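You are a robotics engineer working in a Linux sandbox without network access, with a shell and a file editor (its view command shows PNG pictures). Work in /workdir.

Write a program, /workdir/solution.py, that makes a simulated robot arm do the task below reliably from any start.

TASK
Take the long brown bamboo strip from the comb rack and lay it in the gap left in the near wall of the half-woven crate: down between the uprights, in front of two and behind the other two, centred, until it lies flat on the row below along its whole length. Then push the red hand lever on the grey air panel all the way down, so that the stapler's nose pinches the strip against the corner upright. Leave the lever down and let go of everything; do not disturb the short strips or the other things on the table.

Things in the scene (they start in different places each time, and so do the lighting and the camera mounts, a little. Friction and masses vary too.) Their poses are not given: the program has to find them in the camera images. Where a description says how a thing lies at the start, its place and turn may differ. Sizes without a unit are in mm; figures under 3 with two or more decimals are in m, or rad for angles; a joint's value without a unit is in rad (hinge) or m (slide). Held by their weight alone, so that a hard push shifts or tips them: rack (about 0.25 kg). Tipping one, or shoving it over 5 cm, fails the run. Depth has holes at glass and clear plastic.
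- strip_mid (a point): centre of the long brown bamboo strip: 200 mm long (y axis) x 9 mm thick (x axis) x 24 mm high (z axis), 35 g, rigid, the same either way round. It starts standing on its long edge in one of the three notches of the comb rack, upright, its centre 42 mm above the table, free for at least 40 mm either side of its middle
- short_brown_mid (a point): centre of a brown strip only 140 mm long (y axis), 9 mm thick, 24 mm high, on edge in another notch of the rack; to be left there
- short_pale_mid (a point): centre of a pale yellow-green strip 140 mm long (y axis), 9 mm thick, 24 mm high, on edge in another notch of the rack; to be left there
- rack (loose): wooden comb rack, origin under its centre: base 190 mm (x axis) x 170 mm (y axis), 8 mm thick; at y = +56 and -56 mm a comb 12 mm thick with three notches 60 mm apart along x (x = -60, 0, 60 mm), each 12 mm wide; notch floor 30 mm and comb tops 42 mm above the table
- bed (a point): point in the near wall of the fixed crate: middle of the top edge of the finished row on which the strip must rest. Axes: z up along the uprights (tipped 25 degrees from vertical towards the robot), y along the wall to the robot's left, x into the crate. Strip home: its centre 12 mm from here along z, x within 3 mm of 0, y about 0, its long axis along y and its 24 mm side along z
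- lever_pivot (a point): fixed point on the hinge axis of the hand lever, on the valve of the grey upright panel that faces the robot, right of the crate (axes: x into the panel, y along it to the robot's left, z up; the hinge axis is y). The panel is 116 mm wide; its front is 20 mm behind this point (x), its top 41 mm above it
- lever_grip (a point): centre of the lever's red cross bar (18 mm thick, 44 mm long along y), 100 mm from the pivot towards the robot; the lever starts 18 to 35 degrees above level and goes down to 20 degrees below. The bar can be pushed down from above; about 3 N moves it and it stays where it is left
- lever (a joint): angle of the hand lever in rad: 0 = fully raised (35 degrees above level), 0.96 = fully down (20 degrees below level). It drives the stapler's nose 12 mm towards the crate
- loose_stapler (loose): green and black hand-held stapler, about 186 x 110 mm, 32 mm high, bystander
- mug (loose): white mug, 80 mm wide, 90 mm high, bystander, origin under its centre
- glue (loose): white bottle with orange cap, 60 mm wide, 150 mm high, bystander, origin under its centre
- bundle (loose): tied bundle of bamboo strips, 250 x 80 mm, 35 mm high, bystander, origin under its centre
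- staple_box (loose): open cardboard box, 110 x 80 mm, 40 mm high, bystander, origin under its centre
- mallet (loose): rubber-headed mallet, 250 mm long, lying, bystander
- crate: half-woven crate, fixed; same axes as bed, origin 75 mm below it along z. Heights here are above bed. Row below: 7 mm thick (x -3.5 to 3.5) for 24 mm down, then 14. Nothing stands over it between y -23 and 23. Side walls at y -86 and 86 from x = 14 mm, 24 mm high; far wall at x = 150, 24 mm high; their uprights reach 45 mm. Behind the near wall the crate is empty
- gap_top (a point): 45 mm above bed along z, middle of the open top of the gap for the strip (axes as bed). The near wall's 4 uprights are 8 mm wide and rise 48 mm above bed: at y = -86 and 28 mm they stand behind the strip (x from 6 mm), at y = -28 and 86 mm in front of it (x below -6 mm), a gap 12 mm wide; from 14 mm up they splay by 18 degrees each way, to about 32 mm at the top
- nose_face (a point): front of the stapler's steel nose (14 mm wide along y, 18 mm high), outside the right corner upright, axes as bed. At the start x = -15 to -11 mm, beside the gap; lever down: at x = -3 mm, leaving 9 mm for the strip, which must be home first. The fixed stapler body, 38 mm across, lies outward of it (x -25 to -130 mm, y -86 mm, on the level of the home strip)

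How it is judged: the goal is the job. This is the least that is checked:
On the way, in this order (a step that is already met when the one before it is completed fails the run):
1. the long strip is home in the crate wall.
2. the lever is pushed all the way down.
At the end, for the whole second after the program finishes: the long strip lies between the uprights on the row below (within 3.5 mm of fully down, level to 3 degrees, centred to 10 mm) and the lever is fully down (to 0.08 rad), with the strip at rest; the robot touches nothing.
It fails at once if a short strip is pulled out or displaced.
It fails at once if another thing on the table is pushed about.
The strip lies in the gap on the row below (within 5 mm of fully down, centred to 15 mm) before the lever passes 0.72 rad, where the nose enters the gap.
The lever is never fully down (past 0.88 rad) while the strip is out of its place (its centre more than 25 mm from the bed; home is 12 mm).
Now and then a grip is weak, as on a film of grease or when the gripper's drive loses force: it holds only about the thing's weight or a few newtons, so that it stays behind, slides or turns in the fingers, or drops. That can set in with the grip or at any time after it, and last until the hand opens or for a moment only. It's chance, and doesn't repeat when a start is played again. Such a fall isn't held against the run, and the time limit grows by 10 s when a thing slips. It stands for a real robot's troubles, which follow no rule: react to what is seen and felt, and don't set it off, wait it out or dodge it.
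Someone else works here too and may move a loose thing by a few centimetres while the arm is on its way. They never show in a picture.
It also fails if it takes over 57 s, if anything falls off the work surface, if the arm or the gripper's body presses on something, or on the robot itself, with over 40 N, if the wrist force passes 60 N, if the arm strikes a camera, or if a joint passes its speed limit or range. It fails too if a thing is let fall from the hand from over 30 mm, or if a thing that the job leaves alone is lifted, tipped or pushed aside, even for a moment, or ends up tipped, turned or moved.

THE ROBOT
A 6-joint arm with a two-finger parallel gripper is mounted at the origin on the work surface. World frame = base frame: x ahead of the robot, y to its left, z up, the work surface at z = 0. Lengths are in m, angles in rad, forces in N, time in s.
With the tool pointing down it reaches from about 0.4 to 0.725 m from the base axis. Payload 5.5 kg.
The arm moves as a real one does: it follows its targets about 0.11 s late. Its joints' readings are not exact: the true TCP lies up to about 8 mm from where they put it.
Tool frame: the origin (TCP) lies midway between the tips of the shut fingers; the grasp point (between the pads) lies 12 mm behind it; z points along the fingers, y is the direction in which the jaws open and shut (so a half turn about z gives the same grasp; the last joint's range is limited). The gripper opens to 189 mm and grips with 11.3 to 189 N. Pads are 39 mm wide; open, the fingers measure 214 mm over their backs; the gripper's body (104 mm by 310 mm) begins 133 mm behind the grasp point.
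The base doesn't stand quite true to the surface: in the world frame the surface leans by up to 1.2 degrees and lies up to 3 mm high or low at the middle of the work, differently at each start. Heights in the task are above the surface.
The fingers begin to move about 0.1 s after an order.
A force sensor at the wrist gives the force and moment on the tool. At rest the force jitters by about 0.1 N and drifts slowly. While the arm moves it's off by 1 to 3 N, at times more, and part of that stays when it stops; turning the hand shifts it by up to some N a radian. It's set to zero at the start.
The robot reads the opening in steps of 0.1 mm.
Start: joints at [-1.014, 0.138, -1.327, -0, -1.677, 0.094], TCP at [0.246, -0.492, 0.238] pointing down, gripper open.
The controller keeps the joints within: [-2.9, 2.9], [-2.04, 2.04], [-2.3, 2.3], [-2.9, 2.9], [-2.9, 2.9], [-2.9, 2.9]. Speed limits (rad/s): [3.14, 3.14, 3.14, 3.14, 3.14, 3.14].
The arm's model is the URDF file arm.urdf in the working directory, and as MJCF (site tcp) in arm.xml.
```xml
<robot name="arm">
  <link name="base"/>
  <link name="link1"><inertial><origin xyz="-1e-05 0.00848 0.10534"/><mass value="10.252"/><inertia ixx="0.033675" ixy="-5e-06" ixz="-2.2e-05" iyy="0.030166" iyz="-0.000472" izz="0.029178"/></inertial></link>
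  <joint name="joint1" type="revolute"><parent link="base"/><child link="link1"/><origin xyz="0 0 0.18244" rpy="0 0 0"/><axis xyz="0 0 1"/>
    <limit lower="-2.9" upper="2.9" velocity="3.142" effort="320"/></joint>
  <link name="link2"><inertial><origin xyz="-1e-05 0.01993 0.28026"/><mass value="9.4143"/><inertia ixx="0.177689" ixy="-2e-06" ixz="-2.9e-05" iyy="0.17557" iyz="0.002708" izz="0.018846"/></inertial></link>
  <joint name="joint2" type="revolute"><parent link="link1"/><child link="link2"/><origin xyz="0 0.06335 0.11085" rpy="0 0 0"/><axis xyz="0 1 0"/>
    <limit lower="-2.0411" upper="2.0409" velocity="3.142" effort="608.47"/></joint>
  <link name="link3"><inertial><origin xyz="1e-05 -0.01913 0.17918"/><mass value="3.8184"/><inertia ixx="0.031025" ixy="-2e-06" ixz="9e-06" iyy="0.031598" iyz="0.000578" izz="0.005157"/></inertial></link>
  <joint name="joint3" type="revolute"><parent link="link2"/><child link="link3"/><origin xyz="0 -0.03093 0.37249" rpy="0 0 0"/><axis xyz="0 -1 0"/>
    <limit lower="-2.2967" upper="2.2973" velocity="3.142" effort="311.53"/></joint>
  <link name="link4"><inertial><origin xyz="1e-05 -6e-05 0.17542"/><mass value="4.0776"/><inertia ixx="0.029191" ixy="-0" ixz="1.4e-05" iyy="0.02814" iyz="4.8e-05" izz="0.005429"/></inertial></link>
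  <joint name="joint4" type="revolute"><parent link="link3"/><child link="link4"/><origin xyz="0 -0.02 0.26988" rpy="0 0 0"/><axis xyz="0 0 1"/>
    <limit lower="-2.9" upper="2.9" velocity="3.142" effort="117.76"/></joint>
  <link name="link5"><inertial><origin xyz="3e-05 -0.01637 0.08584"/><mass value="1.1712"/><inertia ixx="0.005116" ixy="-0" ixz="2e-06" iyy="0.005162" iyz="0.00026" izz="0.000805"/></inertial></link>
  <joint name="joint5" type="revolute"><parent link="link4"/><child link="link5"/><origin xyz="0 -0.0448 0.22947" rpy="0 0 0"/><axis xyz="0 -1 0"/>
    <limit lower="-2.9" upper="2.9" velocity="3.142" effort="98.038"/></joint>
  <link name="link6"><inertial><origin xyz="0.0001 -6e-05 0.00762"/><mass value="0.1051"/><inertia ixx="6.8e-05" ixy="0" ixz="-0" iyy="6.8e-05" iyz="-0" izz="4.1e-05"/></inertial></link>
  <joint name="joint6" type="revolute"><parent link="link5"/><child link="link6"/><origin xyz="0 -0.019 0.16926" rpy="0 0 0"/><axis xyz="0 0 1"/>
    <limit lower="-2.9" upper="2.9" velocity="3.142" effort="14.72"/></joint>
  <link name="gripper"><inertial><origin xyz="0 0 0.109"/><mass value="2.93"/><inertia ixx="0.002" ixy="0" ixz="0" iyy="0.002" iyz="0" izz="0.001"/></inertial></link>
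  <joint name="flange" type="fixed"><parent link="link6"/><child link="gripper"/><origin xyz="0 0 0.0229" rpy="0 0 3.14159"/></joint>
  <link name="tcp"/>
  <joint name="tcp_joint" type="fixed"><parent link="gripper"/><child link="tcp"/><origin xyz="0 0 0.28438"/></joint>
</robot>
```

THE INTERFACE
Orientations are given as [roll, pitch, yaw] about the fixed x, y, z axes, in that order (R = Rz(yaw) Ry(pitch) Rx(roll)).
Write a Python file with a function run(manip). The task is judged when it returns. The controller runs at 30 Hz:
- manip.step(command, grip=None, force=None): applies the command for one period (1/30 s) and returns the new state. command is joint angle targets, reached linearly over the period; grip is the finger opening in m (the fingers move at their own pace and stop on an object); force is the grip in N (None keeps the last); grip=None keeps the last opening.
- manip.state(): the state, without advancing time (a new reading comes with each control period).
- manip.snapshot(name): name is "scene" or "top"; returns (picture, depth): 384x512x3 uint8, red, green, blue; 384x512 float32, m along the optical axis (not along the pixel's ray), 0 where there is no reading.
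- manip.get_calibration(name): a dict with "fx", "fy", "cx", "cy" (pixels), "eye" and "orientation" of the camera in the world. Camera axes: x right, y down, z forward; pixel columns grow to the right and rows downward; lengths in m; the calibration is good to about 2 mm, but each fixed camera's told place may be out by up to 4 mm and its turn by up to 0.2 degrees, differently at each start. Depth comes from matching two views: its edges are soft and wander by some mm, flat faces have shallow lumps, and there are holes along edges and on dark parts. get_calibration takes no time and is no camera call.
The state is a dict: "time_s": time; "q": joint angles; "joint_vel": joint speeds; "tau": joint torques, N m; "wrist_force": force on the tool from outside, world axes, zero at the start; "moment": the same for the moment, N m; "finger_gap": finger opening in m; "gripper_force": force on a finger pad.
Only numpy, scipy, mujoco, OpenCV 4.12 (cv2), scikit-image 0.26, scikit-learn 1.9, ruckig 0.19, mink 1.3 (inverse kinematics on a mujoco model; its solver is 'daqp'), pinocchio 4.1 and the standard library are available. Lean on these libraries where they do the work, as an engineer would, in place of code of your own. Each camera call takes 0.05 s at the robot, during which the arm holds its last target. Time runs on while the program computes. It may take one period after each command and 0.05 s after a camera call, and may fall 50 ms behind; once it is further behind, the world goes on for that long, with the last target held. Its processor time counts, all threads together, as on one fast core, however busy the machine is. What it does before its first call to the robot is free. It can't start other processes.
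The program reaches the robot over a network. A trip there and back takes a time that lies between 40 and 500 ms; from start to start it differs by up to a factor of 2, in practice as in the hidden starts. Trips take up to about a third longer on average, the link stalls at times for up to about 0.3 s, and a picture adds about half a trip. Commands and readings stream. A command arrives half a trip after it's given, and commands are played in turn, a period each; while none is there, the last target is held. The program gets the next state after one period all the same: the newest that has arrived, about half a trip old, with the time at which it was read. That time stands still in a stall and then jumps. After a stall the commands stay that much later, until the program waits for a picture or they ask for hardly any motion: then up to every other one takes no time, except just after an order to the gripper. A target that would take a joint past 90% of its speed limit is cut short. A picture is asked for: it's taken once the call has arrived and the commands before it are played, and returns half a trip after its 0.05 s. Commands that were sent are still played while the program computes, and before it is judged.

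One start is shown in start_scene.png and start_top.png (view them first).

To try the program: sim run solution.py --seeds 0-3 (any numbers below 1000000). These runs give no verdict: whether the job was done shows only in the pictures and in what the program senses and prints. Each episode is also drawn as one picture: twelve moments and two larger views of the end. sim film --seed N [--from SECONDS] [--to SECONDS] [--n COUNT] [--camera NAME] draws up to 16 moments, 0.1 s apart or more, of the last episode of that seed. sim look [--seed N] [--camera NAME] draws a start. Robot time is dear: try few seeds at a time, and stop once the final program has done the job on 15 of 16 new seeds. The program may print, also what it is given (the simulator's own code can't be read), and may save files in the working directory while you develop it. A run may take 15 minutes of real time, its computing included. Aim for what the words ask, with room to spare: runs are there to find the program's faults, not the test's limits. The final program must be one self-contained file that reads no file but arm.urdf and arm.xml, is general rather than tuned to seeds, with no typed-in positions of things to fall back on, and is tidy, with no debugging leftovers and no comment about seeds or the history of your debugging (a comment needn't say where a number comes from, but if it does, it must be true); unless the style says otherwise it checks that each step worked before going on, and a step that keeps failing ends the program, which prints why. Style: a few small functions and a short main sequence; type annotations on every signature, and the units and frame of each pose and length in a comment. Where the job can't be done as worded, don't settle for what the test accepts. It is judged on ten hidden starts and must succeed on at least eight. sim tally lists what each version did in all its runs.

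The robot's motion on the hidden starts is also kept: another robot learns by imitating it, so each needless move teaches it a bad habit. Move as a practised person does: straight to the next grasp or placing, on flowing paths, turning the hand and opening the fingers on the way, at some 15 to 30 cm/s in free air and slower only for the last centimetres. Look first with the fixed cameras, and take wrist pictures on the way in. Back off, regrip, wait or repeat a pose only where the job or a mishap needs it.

```bash
cd /workdir; ls -la; cat arm.xml; sim --help; nproc
```

View /workdir/start_scene.png

View /workdir/start_top.png

```text
total 624
drwxr-xr-x  3 agent agent   4096 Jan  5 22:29 .
drwxr-xr-x 23 root  root    4096 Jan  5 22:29 ..
-rw-r--r--  1 agent agent   3053 Jan  1  1970 arm.urdf
-rw-r--r--  1 agent agent   2090 Jan  1  1970 arm.xml
drwxr-xr-x  2 agent agent   4096 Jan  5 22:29 pics
-rw-r--r--  1 agent agent 296399 Jan  1  1970 start_scene.png
-rw-r--r--  1 agent agent 315454 Jan  1  1970 start_top.png
<mujoco model="arm">
  <compiler angle="radian" eulerseq="XYZ"/>
  <worldbody>
    <body name="link1" pos="0 0 0.18244" euler="0 0 0">
      <joint name="joint1" axis="0 0 1" range="-2.9 2.9" armature="2.6"/>
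      <inertial pos="-1e-05 0.00848 0.10534" mass="10.252" fullinertia="0.033675 0.030166 0.029178 -5e-06 -2.2e-05 -0.000472"/>
      <body name="link2" pos="0 0.06335 0.11085" euler="0 0 0">
        <joint name="joint2" axis="0 1 0" range="-2.0411 2.0409" armature="5.23"/>
        <inertial pos="-1e-05 0.01993 0.28026" mass="9.4143" fullinertia="0.177689 0.17557 0.018846 -2e-06 -2.9e-05 0.002708"/>
        <body name="link3" pos="0 -0.03093 0.37249" euler="0 0 0">
          <joint name="joint3" axis="0 -1 0" range="-2.2967 2.2973" armature="1.88"/>
          <inertial pos="1e-05 -0.01913 0.17918" mass="3.8184" fullinertia="0.031025 0.031598 0.005157 -2e-06 9e-06 0.000578"/>
          <body name="link4" pos="0 -0.02 0.26988" euler="0 0 0">
            <joint name="joint4" axis="0 0 1" range="-2.9 2.9" armature="0.778"/>
            <inertial pos="1e-05 -6e-05 0.17542" mass="4.0776" fullinertia="0.029191 0.02814 0.005429 -0 1.4e-05 4.8e-05"/>
            <body name="link5" pos="0 -0.0448 0.22947" euler="0 0 0">
              <joint name="joint5" axis="0 -1 0" range="-2.9 2.9" armature="0.719"/>
              <inertial pos="3e-05 -0.01637 0.08584" mass="1.1712" fullinertia="0.005116 0.005162 0.000805 -0 2e-06 0.00026"/>
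              <body name="link6" pos="0 -0.019 0.16926" euler="0 0 0">
                <joint name="joint6" axis="0 0 1" range="-2.9 2.9" armature="0.101"/>
                <inertial pos="0.0001 -6e-05 0.00762" mass="0.1051" fullinertia="6.8e-05 6.8e-05 4.1e-05 0 -0 -0"/>
                <body name="gripper" pos="0 0 0.0229" euler="0 0 3.14159">
                  <inertial pos="0 0 0.109" mass="2.93" diaginertia="0.002 0.002 0.001"/>
                  <site name="tcp" pos="0 0 0.28438"/>
                </body>
              </body>
            </body>
          </body>
        </body>
      </body>
    </body>
  </worldbody>
</mujoco>usage: sim [-h] {run,look,film,tally} ...

positional arguments:
  {run,look,film,tally}

options:
  -h, --help            show this help message and exit
4
```

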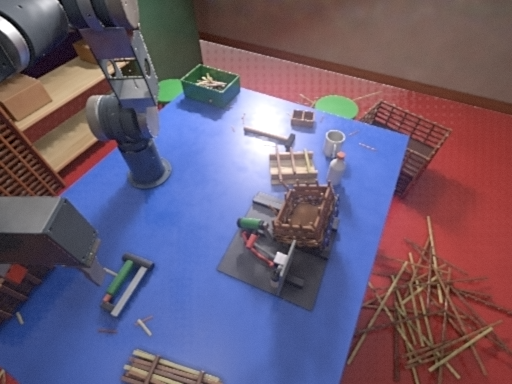

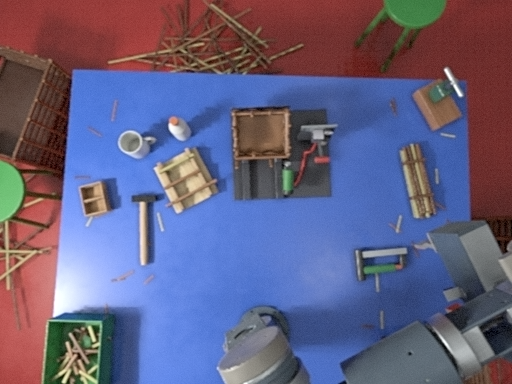

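```bash
cd /workdir; for c in run look film tally; do sim $c --help; done; cat arm.urdf | head -5; ls pics; python3 -c "import matplotlib; print(matplotlib.__version__)"; python3 --version
```

```text
usage: sim run [-h] [--seeds SEEDS] [--film] program

positional arguments:
  program

options:
  -h, --help     show this help message and exit
  --seeds SEEDS
  --film
usage: sim look [-h] [--seed SEED] [--camera CAMERA]

options:
  -h, --help       show this help message and exit
  --seed SEED
  --camera CAMERA
usage: sim film [-h] [--seed SEED] [--from START] [--to STOP] [--n N]
                [--camera CAMERA]

options:
  -h, --help       show this help message and exit
  --seed SEED
  --from START
  --to STOP
  --n N
  --camera CAMERA
usage: sim tally [-h] [program]

positional arguments:
  program

options:
  -h, --help  show this help message and exit
<robot name="arm">
  <link name="base"/>
  <link name="link1"><inertial><origin xyz="-1e-05 0.00848 0.10534"/><mass value="10.252"/><inertia ixx="0.033675" ixy="-5e-06" ixz="-2.2e-05" iyy="0.030166" iyz="-0.000472" izz="0.029178"/></inertial></link>
  <joint name="joint1" type="revolute"><parent link="base"/><child link="link1"/><origin xyz="0 0 0.18244" rpy="0 0 0"/><axis xyz="0 0 1"/>
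    <limit lower="-2.9" upper="2.9" velocity="3.142" effort="320"/></joint>
Python 3.13.15
Traceback (most recent call last):
  File "<string>", line 1, in <module>
    import matplotlib; print(matplotlib.__version__)
    ^^^^^^^^^^^^^^^^^
ModuleNotFoundError: No module named 'matplotlib'
```

```bash
cd /workdir; mkdir -p data; cat > capture.py <<'E'
import numpy as np, pickle, os, time
def run(manip):
    out={'cal':{n:manip.get_calibration(n) for n in('scene','top')},'s':manip.state()}
    for n in('scene','top'):
        out[n]=[]
        for i in range(3):
            out[n].append(manip.snapshot(n)); print(n, manip.state()['time_s'])
    print(out['cal'],out['s'])
    name='data/cap_%d.pkl'%(abs(out['cal']['top']['eye'][0])*1e7)
    print(name)
    pickle.dump(out,open(name,'wb'))
E
sim run capture.py --seeds 0-7; ls data pics
```

```text
seed 0: ran (2.41 s)
  peaks (forces smoothed over 0.04 s; joint_speed as a share of its limit): {'wrist_N': 0.04, 'joint_speed': 0.0}
  printed:
    scene 0.1333
    scene 0.3667
    scene 0.5333
    top 0.7083
    top 0.8917
    top 1.0583
    {'scene': {'fx': 280.9878593928365, 'fy': 280.9878593928365, 'cx': 253.93480026435438, 'cy': 191.7480182800052, 'eye': array([ 0.77764685, -0.50967554,  0.9200559 ]), 'orientation': array([-2.4793865 , -0.00498648,  0.50699925])}, 'top': {'fx': 346.23256050166356, 'fy': 346.23256050166356, 'cx': 259.92030082222846, 'cy': 195.48219009038405, 'eye': array([0.37697674, 0.01180094, 1.2653675 ]), 'orientation': array([-3.04157836,  0.00889286, -1.57672137])}} {'time_s': 0.0, 'q': array([-1.01440002e+00,  1.37973360e-01, -1.32780418e+00,  1.13193449e-04,
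           -1.67670750e+00,  9.35917138e-02]), 'joint_vel': array([ 5.29515239e-04, -4.23956358e-04, -1.26542954e-03, -3.68244654e-04,
           -7.73070901e-04,  4.30898269e-05]), 'tau': array([-3.36050169e-01, -6.95988973e+01,  4.98300050e+01, -3.40126030e+00,
            1.43774291e-01,  8.00250366e-03]), 'wrist_force': array([0., 0., 0.]), 'moment': array([-3.42851490e-05, -4.82403000e-04,  2.91810592e-04]), 'gripper_force': 0.0, 'finger_gap': 0.188595}
    data/cap_3769767.pkl
seed 1: ran (2.72 s)
  peaks (forces smoothed over 0.04 s; joint_speed as a share of its limit): {'wrist_N': 0.07, 'joint_speed': 0.0}
  printed:
    scene 0.175
    scene 0.375
    scene 0.6583
    top 0.8917
    top 1.125
    top 1.3583
    {'scene': {'fx': 280.9878593928365, 'fy': 280.9878593928365, 'cx': 253.93480026435438, 'cy': 191.7480182800052, 'eye': array([ 0.79389363, -0.52042986,  0.88248386]), 'orientation': array([-2.43812308,  0.00960579,  0.49351227])}, 'top': {'fx': 346.23256050166356, 'fy': 346.23256050166356, 'cx': 259.92030082222846, 'cy': 195.48219009038405, 'eye': array([0.3828193 , 0.03711588, 1.28719513]), 'orientation': array([-3.04840858e+00,  1.42405725e-04, -1.59096443e+00])}} {'time_s': 0.0, 'q': array([-1.01440688e+00,  1.37989345e-01, -1.32780939e+00,  1.00944584e-04,
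           -1.67670524e+00,  9.36019329e-02]), 'joint_vel': array([-9.67813127e-05,  3.06831278e-04, -1.05210875e-03, -6.61675128e-05,
            1.20097108e-03,  7.52317266e-04]), 'tau': array([ 7.85518039e-01, -5.34264132e+01,  4.43107442e+01, -2.45278360e+00,
            1.46933448e-01,  1.86287385e-02]), 'wrist_force': array([0., 0., 0.]), 'moment': array([0.00559133, 0.00372734, 0.00210687]), 'gripper_force': 0.0, 'finger_gap': 0.188595}
    data/cap_3828193.pkl
seed 2: ran (2.54 s)
  peaks (forces smoothed over 0.04 s; joint_speed as a share of its limit): {'wrist_N': 0.08, 'joint_speed': 0.0}
  printed:
    scene 0.2333
    scene 0.425
    scene 0.625
    top 0.8083
    top 1.0167
    top 1.2
    {'scene': {'fx': 280.9878593928365, 'fy': 280.9878593928365, 'cx': 253.93480026435438, 'cy': 191.7480182800052, 'eye': array([ 0.79407004, -0.50745119,  0.90429389]), 'orientation': array([-2.48360428,  0.00586944,  0.50974465])}, 'top': {'fx': 346.23256050166356, 'fy': 346.23256050166356, 'cx': 259.92030082222846, 'cy': 195.48219009038405, 'eye': array([0.36665064, 0.03574296, 1.28769129]), 'orientation': array([-3.03386684, -0.01300361, -1.5559783 ])}} {'time_s': 0.0, 'q': array([-1.01438817e+00,  1.37976961e-01, -1.32780711e+00,  1.14904120e-04,
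           -1.67671061e+00,  9.36049838e-02]), 'joint_vel': array([-0.00020684, -0.00043602,  0.00050888,  0.00030733,  0.00085794,
           -0.00070423]), 'tau': array([-5.97749118e-01, -6.96155519e+01,  4.98292743e+01, -3.45970836e+00,
            1.48698816e-01, -1.44277082e-02]), 'wrist_force': array([0., 0., 0.]), 'moment': array([-8.58331837e-05,  8.12297377e-04,  6.12548133e-04]), 'gripper_force': 0.0, 'finger_gap': 0.188595}
    data/cap_3666506.pkl
seed 3: ran (2.4 s)
  peaks (forces smoothed over 0.04 s; joint_speed as a share of its limit): {'wrist_N': 0.05, 'joint_speed': 0.0}
  printed:
    scene 0.1333
    scene 0.3167
    scene 0.4917
    top 0.6667
    top 0.8583
    top 1.0417
    {'scene': {'fx': 280.9878593928365, 'fy': 280.9878593928365, 'cx': 253.93480026435438, 'cy': 191.7480182800052, 'eye': array([ 0.77772843, -0.51600006,  0.91285576]), 'orientation': array([-2.48896403, -0.01656035,  0.51435702])}, 'top': {'fx': 346.23256050166356, 'fy': 346.23256050166356, 'cx': 259.92030082222846, 'cy': 195.48219009038405, 'eye': array([0.35888562, 0.02928127, 1.28527579]), 'orientation': array([-3.0464862 ,  0.01473954, -1.54725711])}} {'time_s': 0.0, 'q': array([-1.01438776e+00,  1.37982367e-01, -1.32780866e+00,  1.18383212e-04,
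           -1.67669376e+00,  9.35999448e-02]), 'joint_vel': array([-0.00043179,  0.00048906, -0.00033645,  0.00038455, -0.00010516,
           -0.00044226]), 'tau': array([-1.03676503e+00, -7.08386317e+01,  4.42270787e+01, -2.77014680e+00,
            1.01237645e-02, -2.88122158e-03]), 'wrist_force': array([0., 0., 0.]), 'moment': array([-0.00440174,  0.00068943,  0.00335556]), 'gripper_force': 0.0, 'finger_gap': 0.188595}
    data/cap_3588856.pkl
seed 4: ran (2.32 s)
  peaks (forces smoothed over 0.04 s; joint_speed as a share of its limit): {'wrist_N': 0.07, 'joint_speed': 0.0}
  printed:
    scene 0.1417
    scene 0.2917
    scene 0.45
    top 0.6333
    top 0.825
    top 0.9583
    {'scene': {'fx': 280.9878593928365, 'fy': 280.9878593928365, 'cx': 253.93480026435438, 'cy': 191.7480182800052, 'eye': array([ 0.80433674, -0.48184207,  0.91139296]), 'orientation': array([-2.46028788,  0.01990929,  0.53372776])}, 'top': {'fx': 346.23256050166356, 'fy': 346.23256050166356, 'cx': 259.92030082222846, 'cy': 195.48219009038405, 'eye': array([0.37734137, 0.02745259, 1.29409763]), 'orientation': array([-3.04035233,  0.01085333, -1.55762624])}} {'time_s': 0.0, 'q': array([-1.01440495e+00,  1.37990995e-01, -1.32780716e+00,  1.08579619e-04,
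           -1.67670262e+00,  9.35995270e-02]), 'joint_vel': array([-1.07032366e-04,  2.45649232e-04, -5.35933175e-04, -8.72486626e-06,
            2.43811865e-04,  2.61483073e-04]), 'tau': array([ 6.57314829e-01, -5.37547941e+01,  4.42752364e+01, -3.18154896e+00,
            6.43038778e-02, -1.09764007e-02]), 'wrist_force': array([0., 0., 0.]), 'moment': array([ 0.00078083, -0.00146042,  0.00683405]), 'gripper_force': 0.0, 'finger_gap': 0.188595}
    data/cap_3773413.pkl
seed 5: ran (2.88 s)
  peaks (forces smoothed over 0.04 s; joint_speed as a share of its limit): {'wrist_N': 0.06, 'joint_speed': 0.0}
  printed:
    scene 0.1167
    scene 0.5333
    scene 0.7583
    top 1.0083
    top 1.2583
    top 1.5167
    {'scene': {'fx': 280.9878593928365, 'fy': 280.9878593928365, 'cx': 253.93480026435438, 'cy': 191.7480182800052, 'eye': array([ 0.78302954, -0.52842018,  0.89966581]), 'orientation': array([-2.45790055, -0.02009186,  0.49641654])}, 'top': {'fx': 346.23256050166356, 'fy': 346.23256050166356, 'cx': 259.92030082222846, 'cy': 195.48219009038405, 'eye': array([0.37089471, 0.02626478, 1.27604757]), 'orientation': array([-3.04678390e+00, -1.58487299e-04, -1.58562214e+00])}} {'time_s': 0.0, 'q': array([-1.01439201e+00,  1.37982234e-01, -1.32781000e+00,  1.07641315e-04,
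           -1.67670708e+00,  9.35945912e-02]), 'joint_vel': array([ 0.00022292,  0.00090947, -0.00035632, -0.00054377,  0.00040413,
            0.00022901]), 'tau': array([-5.49146259e-01, -5.30335569e+01,  4.43102105e+01, -3.42074873e+00,
            1.73320062e-01,  9.36968807e-03]), 'wrist_force': array([0., 0., 0.]), 'moment': array([-0.00657703, -0.00231321, -0.00056111]), 'gripper_force': 0.0, 'finger_gap': 0.188595}
    data/cap_3708947.pkl
seed 6: ran (2.69 s)
  peaks (forces smoothed over 0.04 s; joint_speed as a share of its limit): {'wrist_N': 0.05, 'joint_speed': 0.0}
  printed:
    scene 0.1583
    scene 0.3833
    scene 0.5917
    top 0.8
    top 0.95
    top 1.3333
    {'scene': {'fx': 280.9878593928365, 'fy': 280.9878593928365, 'cx': 253.93480026435438, 'cy': 191.7480182800052, 'eye': array([ 0.79155355, -0.51006584,  0.91253878]), 'orientation': array([-2.46046639,  0.00837921,  0.49730062])}, 'top': {'fx': 346.23256050166356, 'fy': 346.23256050166356, 'cx': 259.92030082222846, 'cy': 195.48219009038405, 'eye': array([0.41671339, 0.01725235, 1.28123469]), 'orientation': array([-3.07248278e+00,  1.91751594e-03, -1.55886707e+00])}} {'time_s': 0.0, 'q': array([-1.01440854e+00,  1.37972161e-01, -1.32780950e+00,  1.04368846e-04,
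           -1.67671210e+00,  9.36042310e-02]), 'joint_vel': array([-4.37694788e-04,  9.59639304e-04, -7.25991676e-04, -6.63780038e-04,
            1.45217877e-04,  7.17382527e-05]), 'tau': array([ 5.13427673e-01, -6.96004494e+01,  4.98321555e+01, -3.17847885e+00,
            1.73071613e-01,  8.99197052e-03]), 'wrist_force': array([0., 0., 0.]), 'moment': array([ 0.00081349, -0.00440145,  0.00303496]), 'gripper_force': 0.0, 'finger_gap': 0.188595}
    data/cap_4167133.pkl
seed 7: ran (2.61 s)
  peaks (forces smoothed over 0.04 s; joint_speed as a share of its limit): {'wrist_N': 0.1, 'joint_speed': 0.0}
  printed:
    scene 0.175
    scene 0.375
    scene 0.5833
    top 0.825
    top 1.0167
    top 1.25
    {'scene': {'fx': 280.9878593928365, 'fy': 280.9878593928365, 'cx': 253.93480026435438, 'cy': 191.7480182800052, 'eye': array([ 0.76381701, -0.53258299,  0.88068425]), 'orientation': array([-2.45946171,  0.00397444,  0.45760316])}, 'top': {'fx': 346.23256050166356, 'fy': 346.23256050166356, 'cx': 259.92030082222846, 'cy': 195.48219009038405, 'eye': array([0.34691696, 0.00672566, 1.26887623]), 'orientation': array([-3.02032613,  0.02946119, -1.54173894])}} {'time_s': 0.0, 'q': array([-1.01439302e+00,  1.37977540e-01, -1.32781006e+00,  1.09215313e-04,
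           -1.67670502e+00,  9.35958492e-02]), 'joint_vel': array([-3.97386924e-04,  1.92456399e-05,  1.32553014e-04,  2.35713047e-04,
            8.37055466e-04, -6.49402370e-04]), 'tau': array([-9.32705435e-01, -6.96855225e+01,  4.42870708e+01, -3.49081101e+00,
            1.23278387e-01, -2.79045891e-02]), 'wrist_force': array([0., 0., 0.]), 'moment': array([ 0.00518678, -0.00180789, -0.00478897]), 'gripper_force': 0.0, 'finger_gap': 0.188595}
    data/cap_3469169.pkl
8 run
data:
cap_3469169.pkl
cap_3588856.pkl
cap_3666506.pkl
cap_3708947.pkl
cap_3769767.pkl
cap_3773413.pkl
cap_3828193.pkl
cap_4167133.pkl

pics:
```

```bash
cd /workdir/data; i=0; for n in 3769767 3828193 3666506 3588856 3773413 3708947 4167133 3469169; do mv cap_$n.pkl s$i.pkl; i=$((i+1)); done; cd ..
cat > util.py <<'E'
import numpy as np, pickle, cv2
from scipy.spatial.transform import Rotation as Rot
def load(i): return pickle.load(open(f'data/s{i}.pkl','rb'))
def camR(c): return Rot.from_euler('xyz',c['orientation']).as_matrix()
def cloud(d,c):
    v,u=np.mgrid[:d.shape[0],:d.shape[1]]
    p=np.stack([(u-c['cx'])/c['fx']*d,(v-c['cy'])/c['fy']*d,d],-1)
    return p@camR(c).T+c['eye']
def proj(P,c):
    p=(np.asarray(P)-c['eye'])@camR(c)
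    return np.stack([p[...,0]/p[...,2]*c['fx']+c['cx'],p[...,1]/p[...,2]*c['fy']+c['cy']],-1)
E
cat > v1.py <<'E'
from util import *
D=load(0)
rows=[]
for n,(x0,y0) in(('top',(145,90)),('scene',(190,140))):
    im,d=D[n][0]; P=cloud(d,D['cal'][n])
    z=cv2.applyColorMap(np.clip((P[...,2]+.01)/.22*255,0,255).astype('u1'),cv2.COLORMAP_TURBO); z[d==0]=0
    h=130 if n=='top' else 170
    f=lambda a,i:cv2.resize(a[y0:y0+h,x0:x0+200],None,fx=5,fy=5,interpolation=i)
    rows.append(np.hstack([f(im[...,::-1],cv2.INTER_CUBIC),f(z,cv2.INTER_NEAREST)]))
    a,b=D[n][0][1],D[n][1][1]; m=(a>0)&(b>0); print(np.percentile(abs(a-b)[m],[50,90,99]), np.std(D[n][0][0].astype(float)-D[n][1][0]))
cv2.imwrite('pics/a.png',np.vstack(rows))
E
python3 v1.py; sim look --seed 1; sim look --seed 1 --camera foo
```

View /workdir/pics/a.png

```text
[0.0031327  0.01022246 0.02213837] 3.733302825803596
[0.0029206  0.01386046 0.03332047] 2.5685930692357504
picture: /workdir/pics/look_1.png
refused: cameras: scene, top
```

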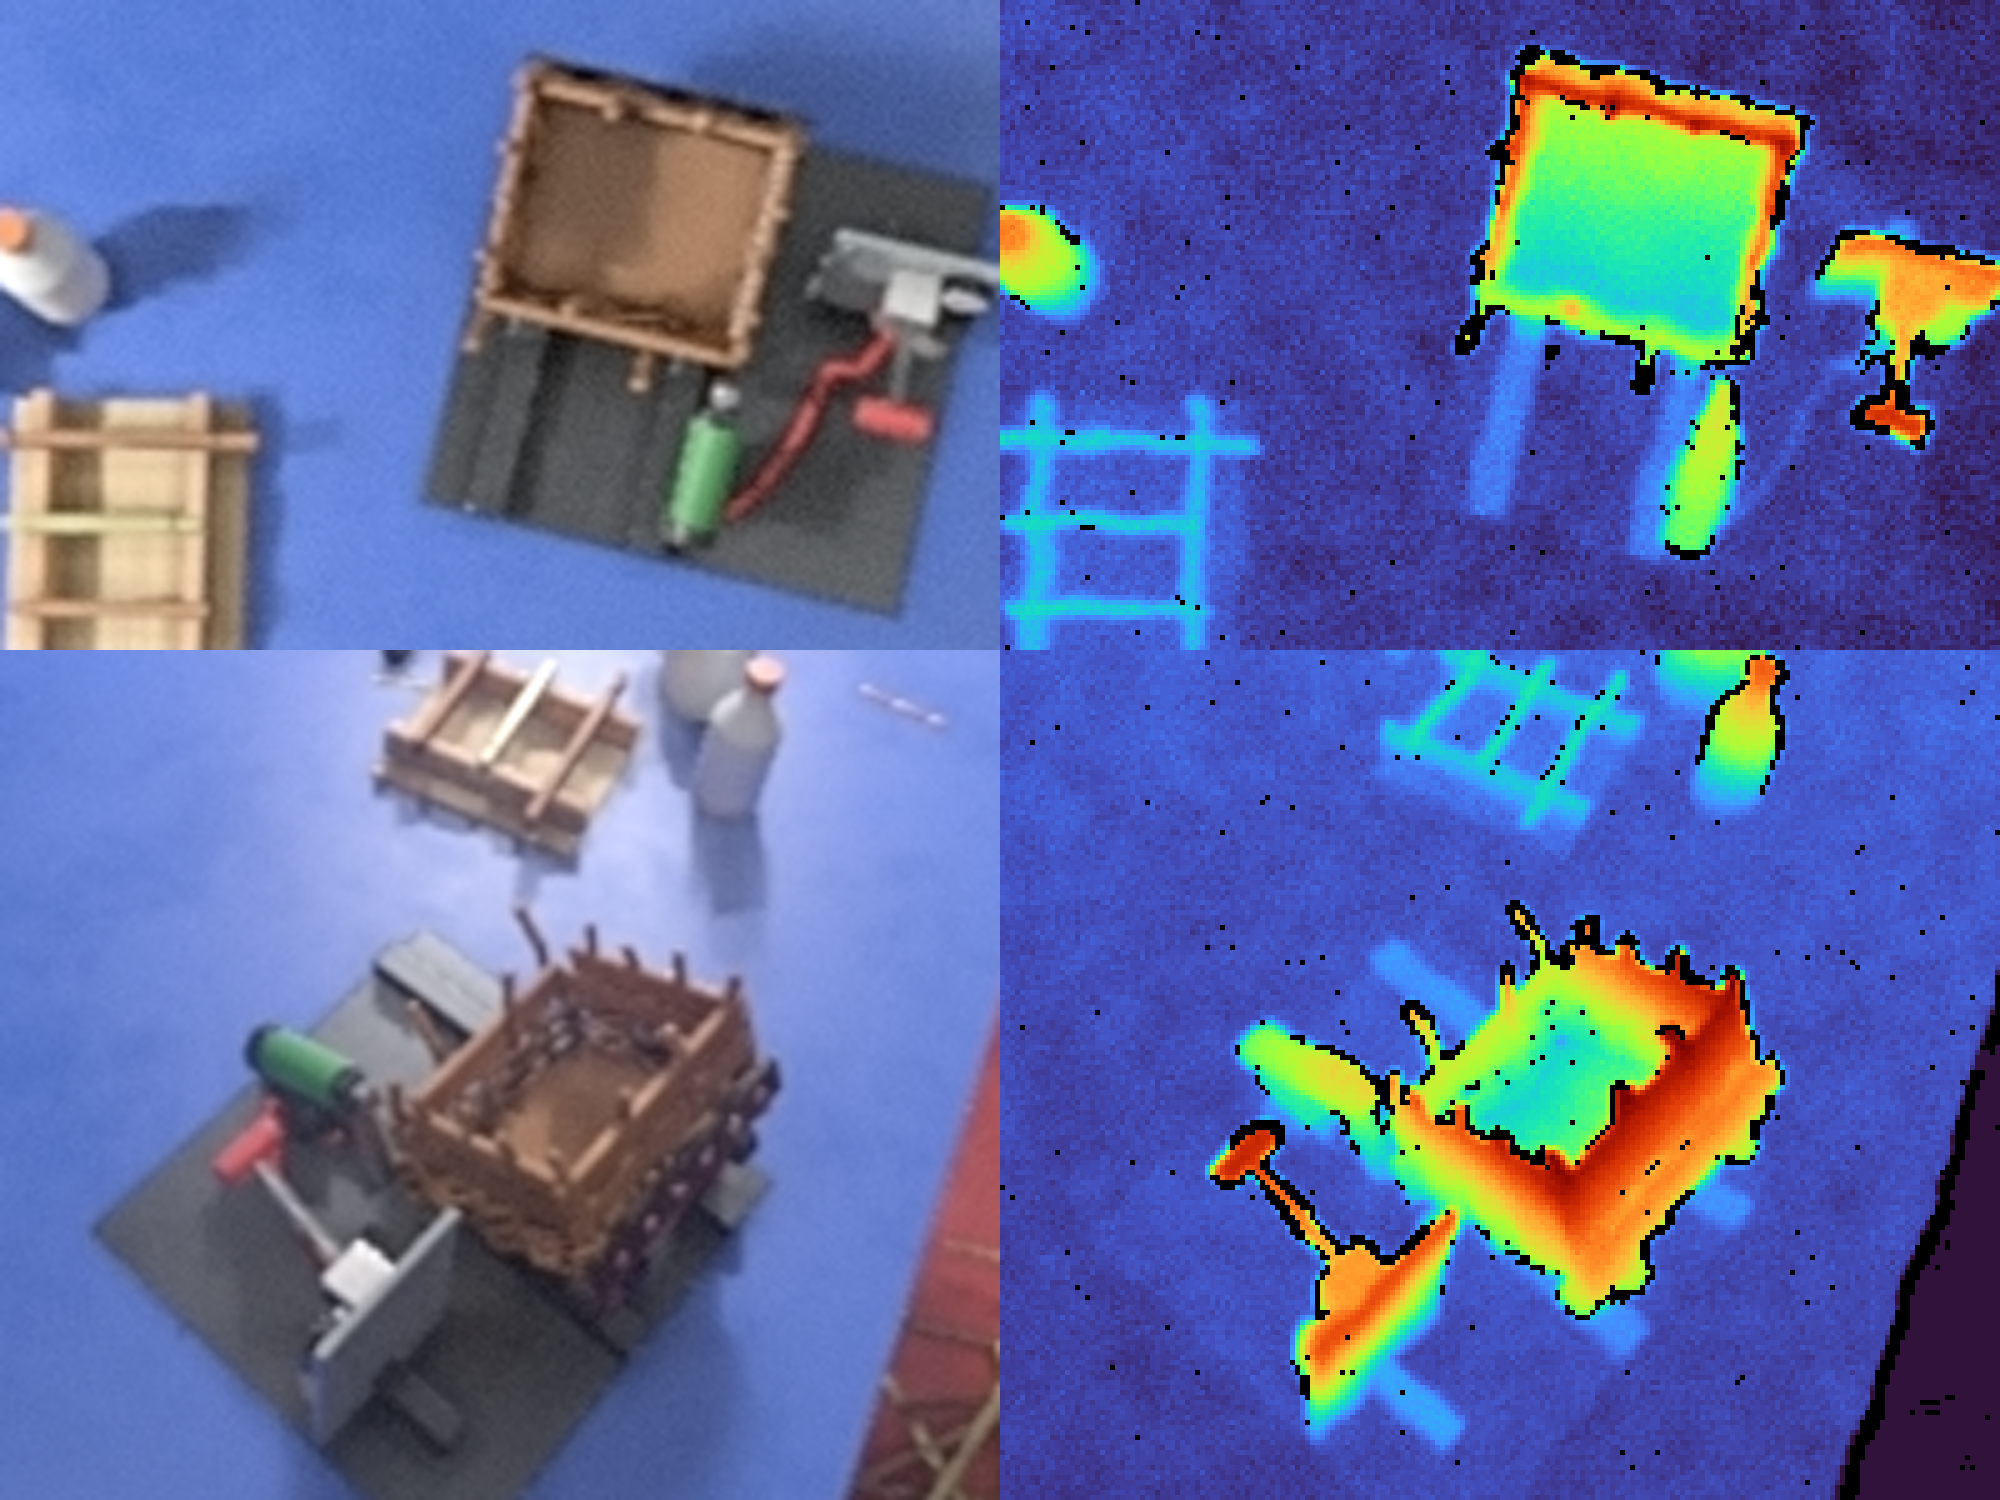

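```bash
cd /workdir; cat > v2.py <<'E'
from util import *
for n,(x0,y0,w,h) in(('top',(90,70,330,200)),('scene',(130,100,300,240))):
    ims=[cv2.resize(np.mean([a[0] for a in load(i)[n]],0).astype('u1')[y0:y0+h,x0:x0+w,::-1],None,fx=2.6,fy=2.6,interpolation=cv2.INTER_CUBIC) for i in range(8)]
    cv2.imwrite(f'pics/{n}.png',np.vstack([np.hstack(ims[i:i+2]) for i in range(0,8,2)]))
E
python3 v2.py
```

View /workdir/pics/top.png

View /workdir/pics/scene.png

View /workdir/pics/look_1.png

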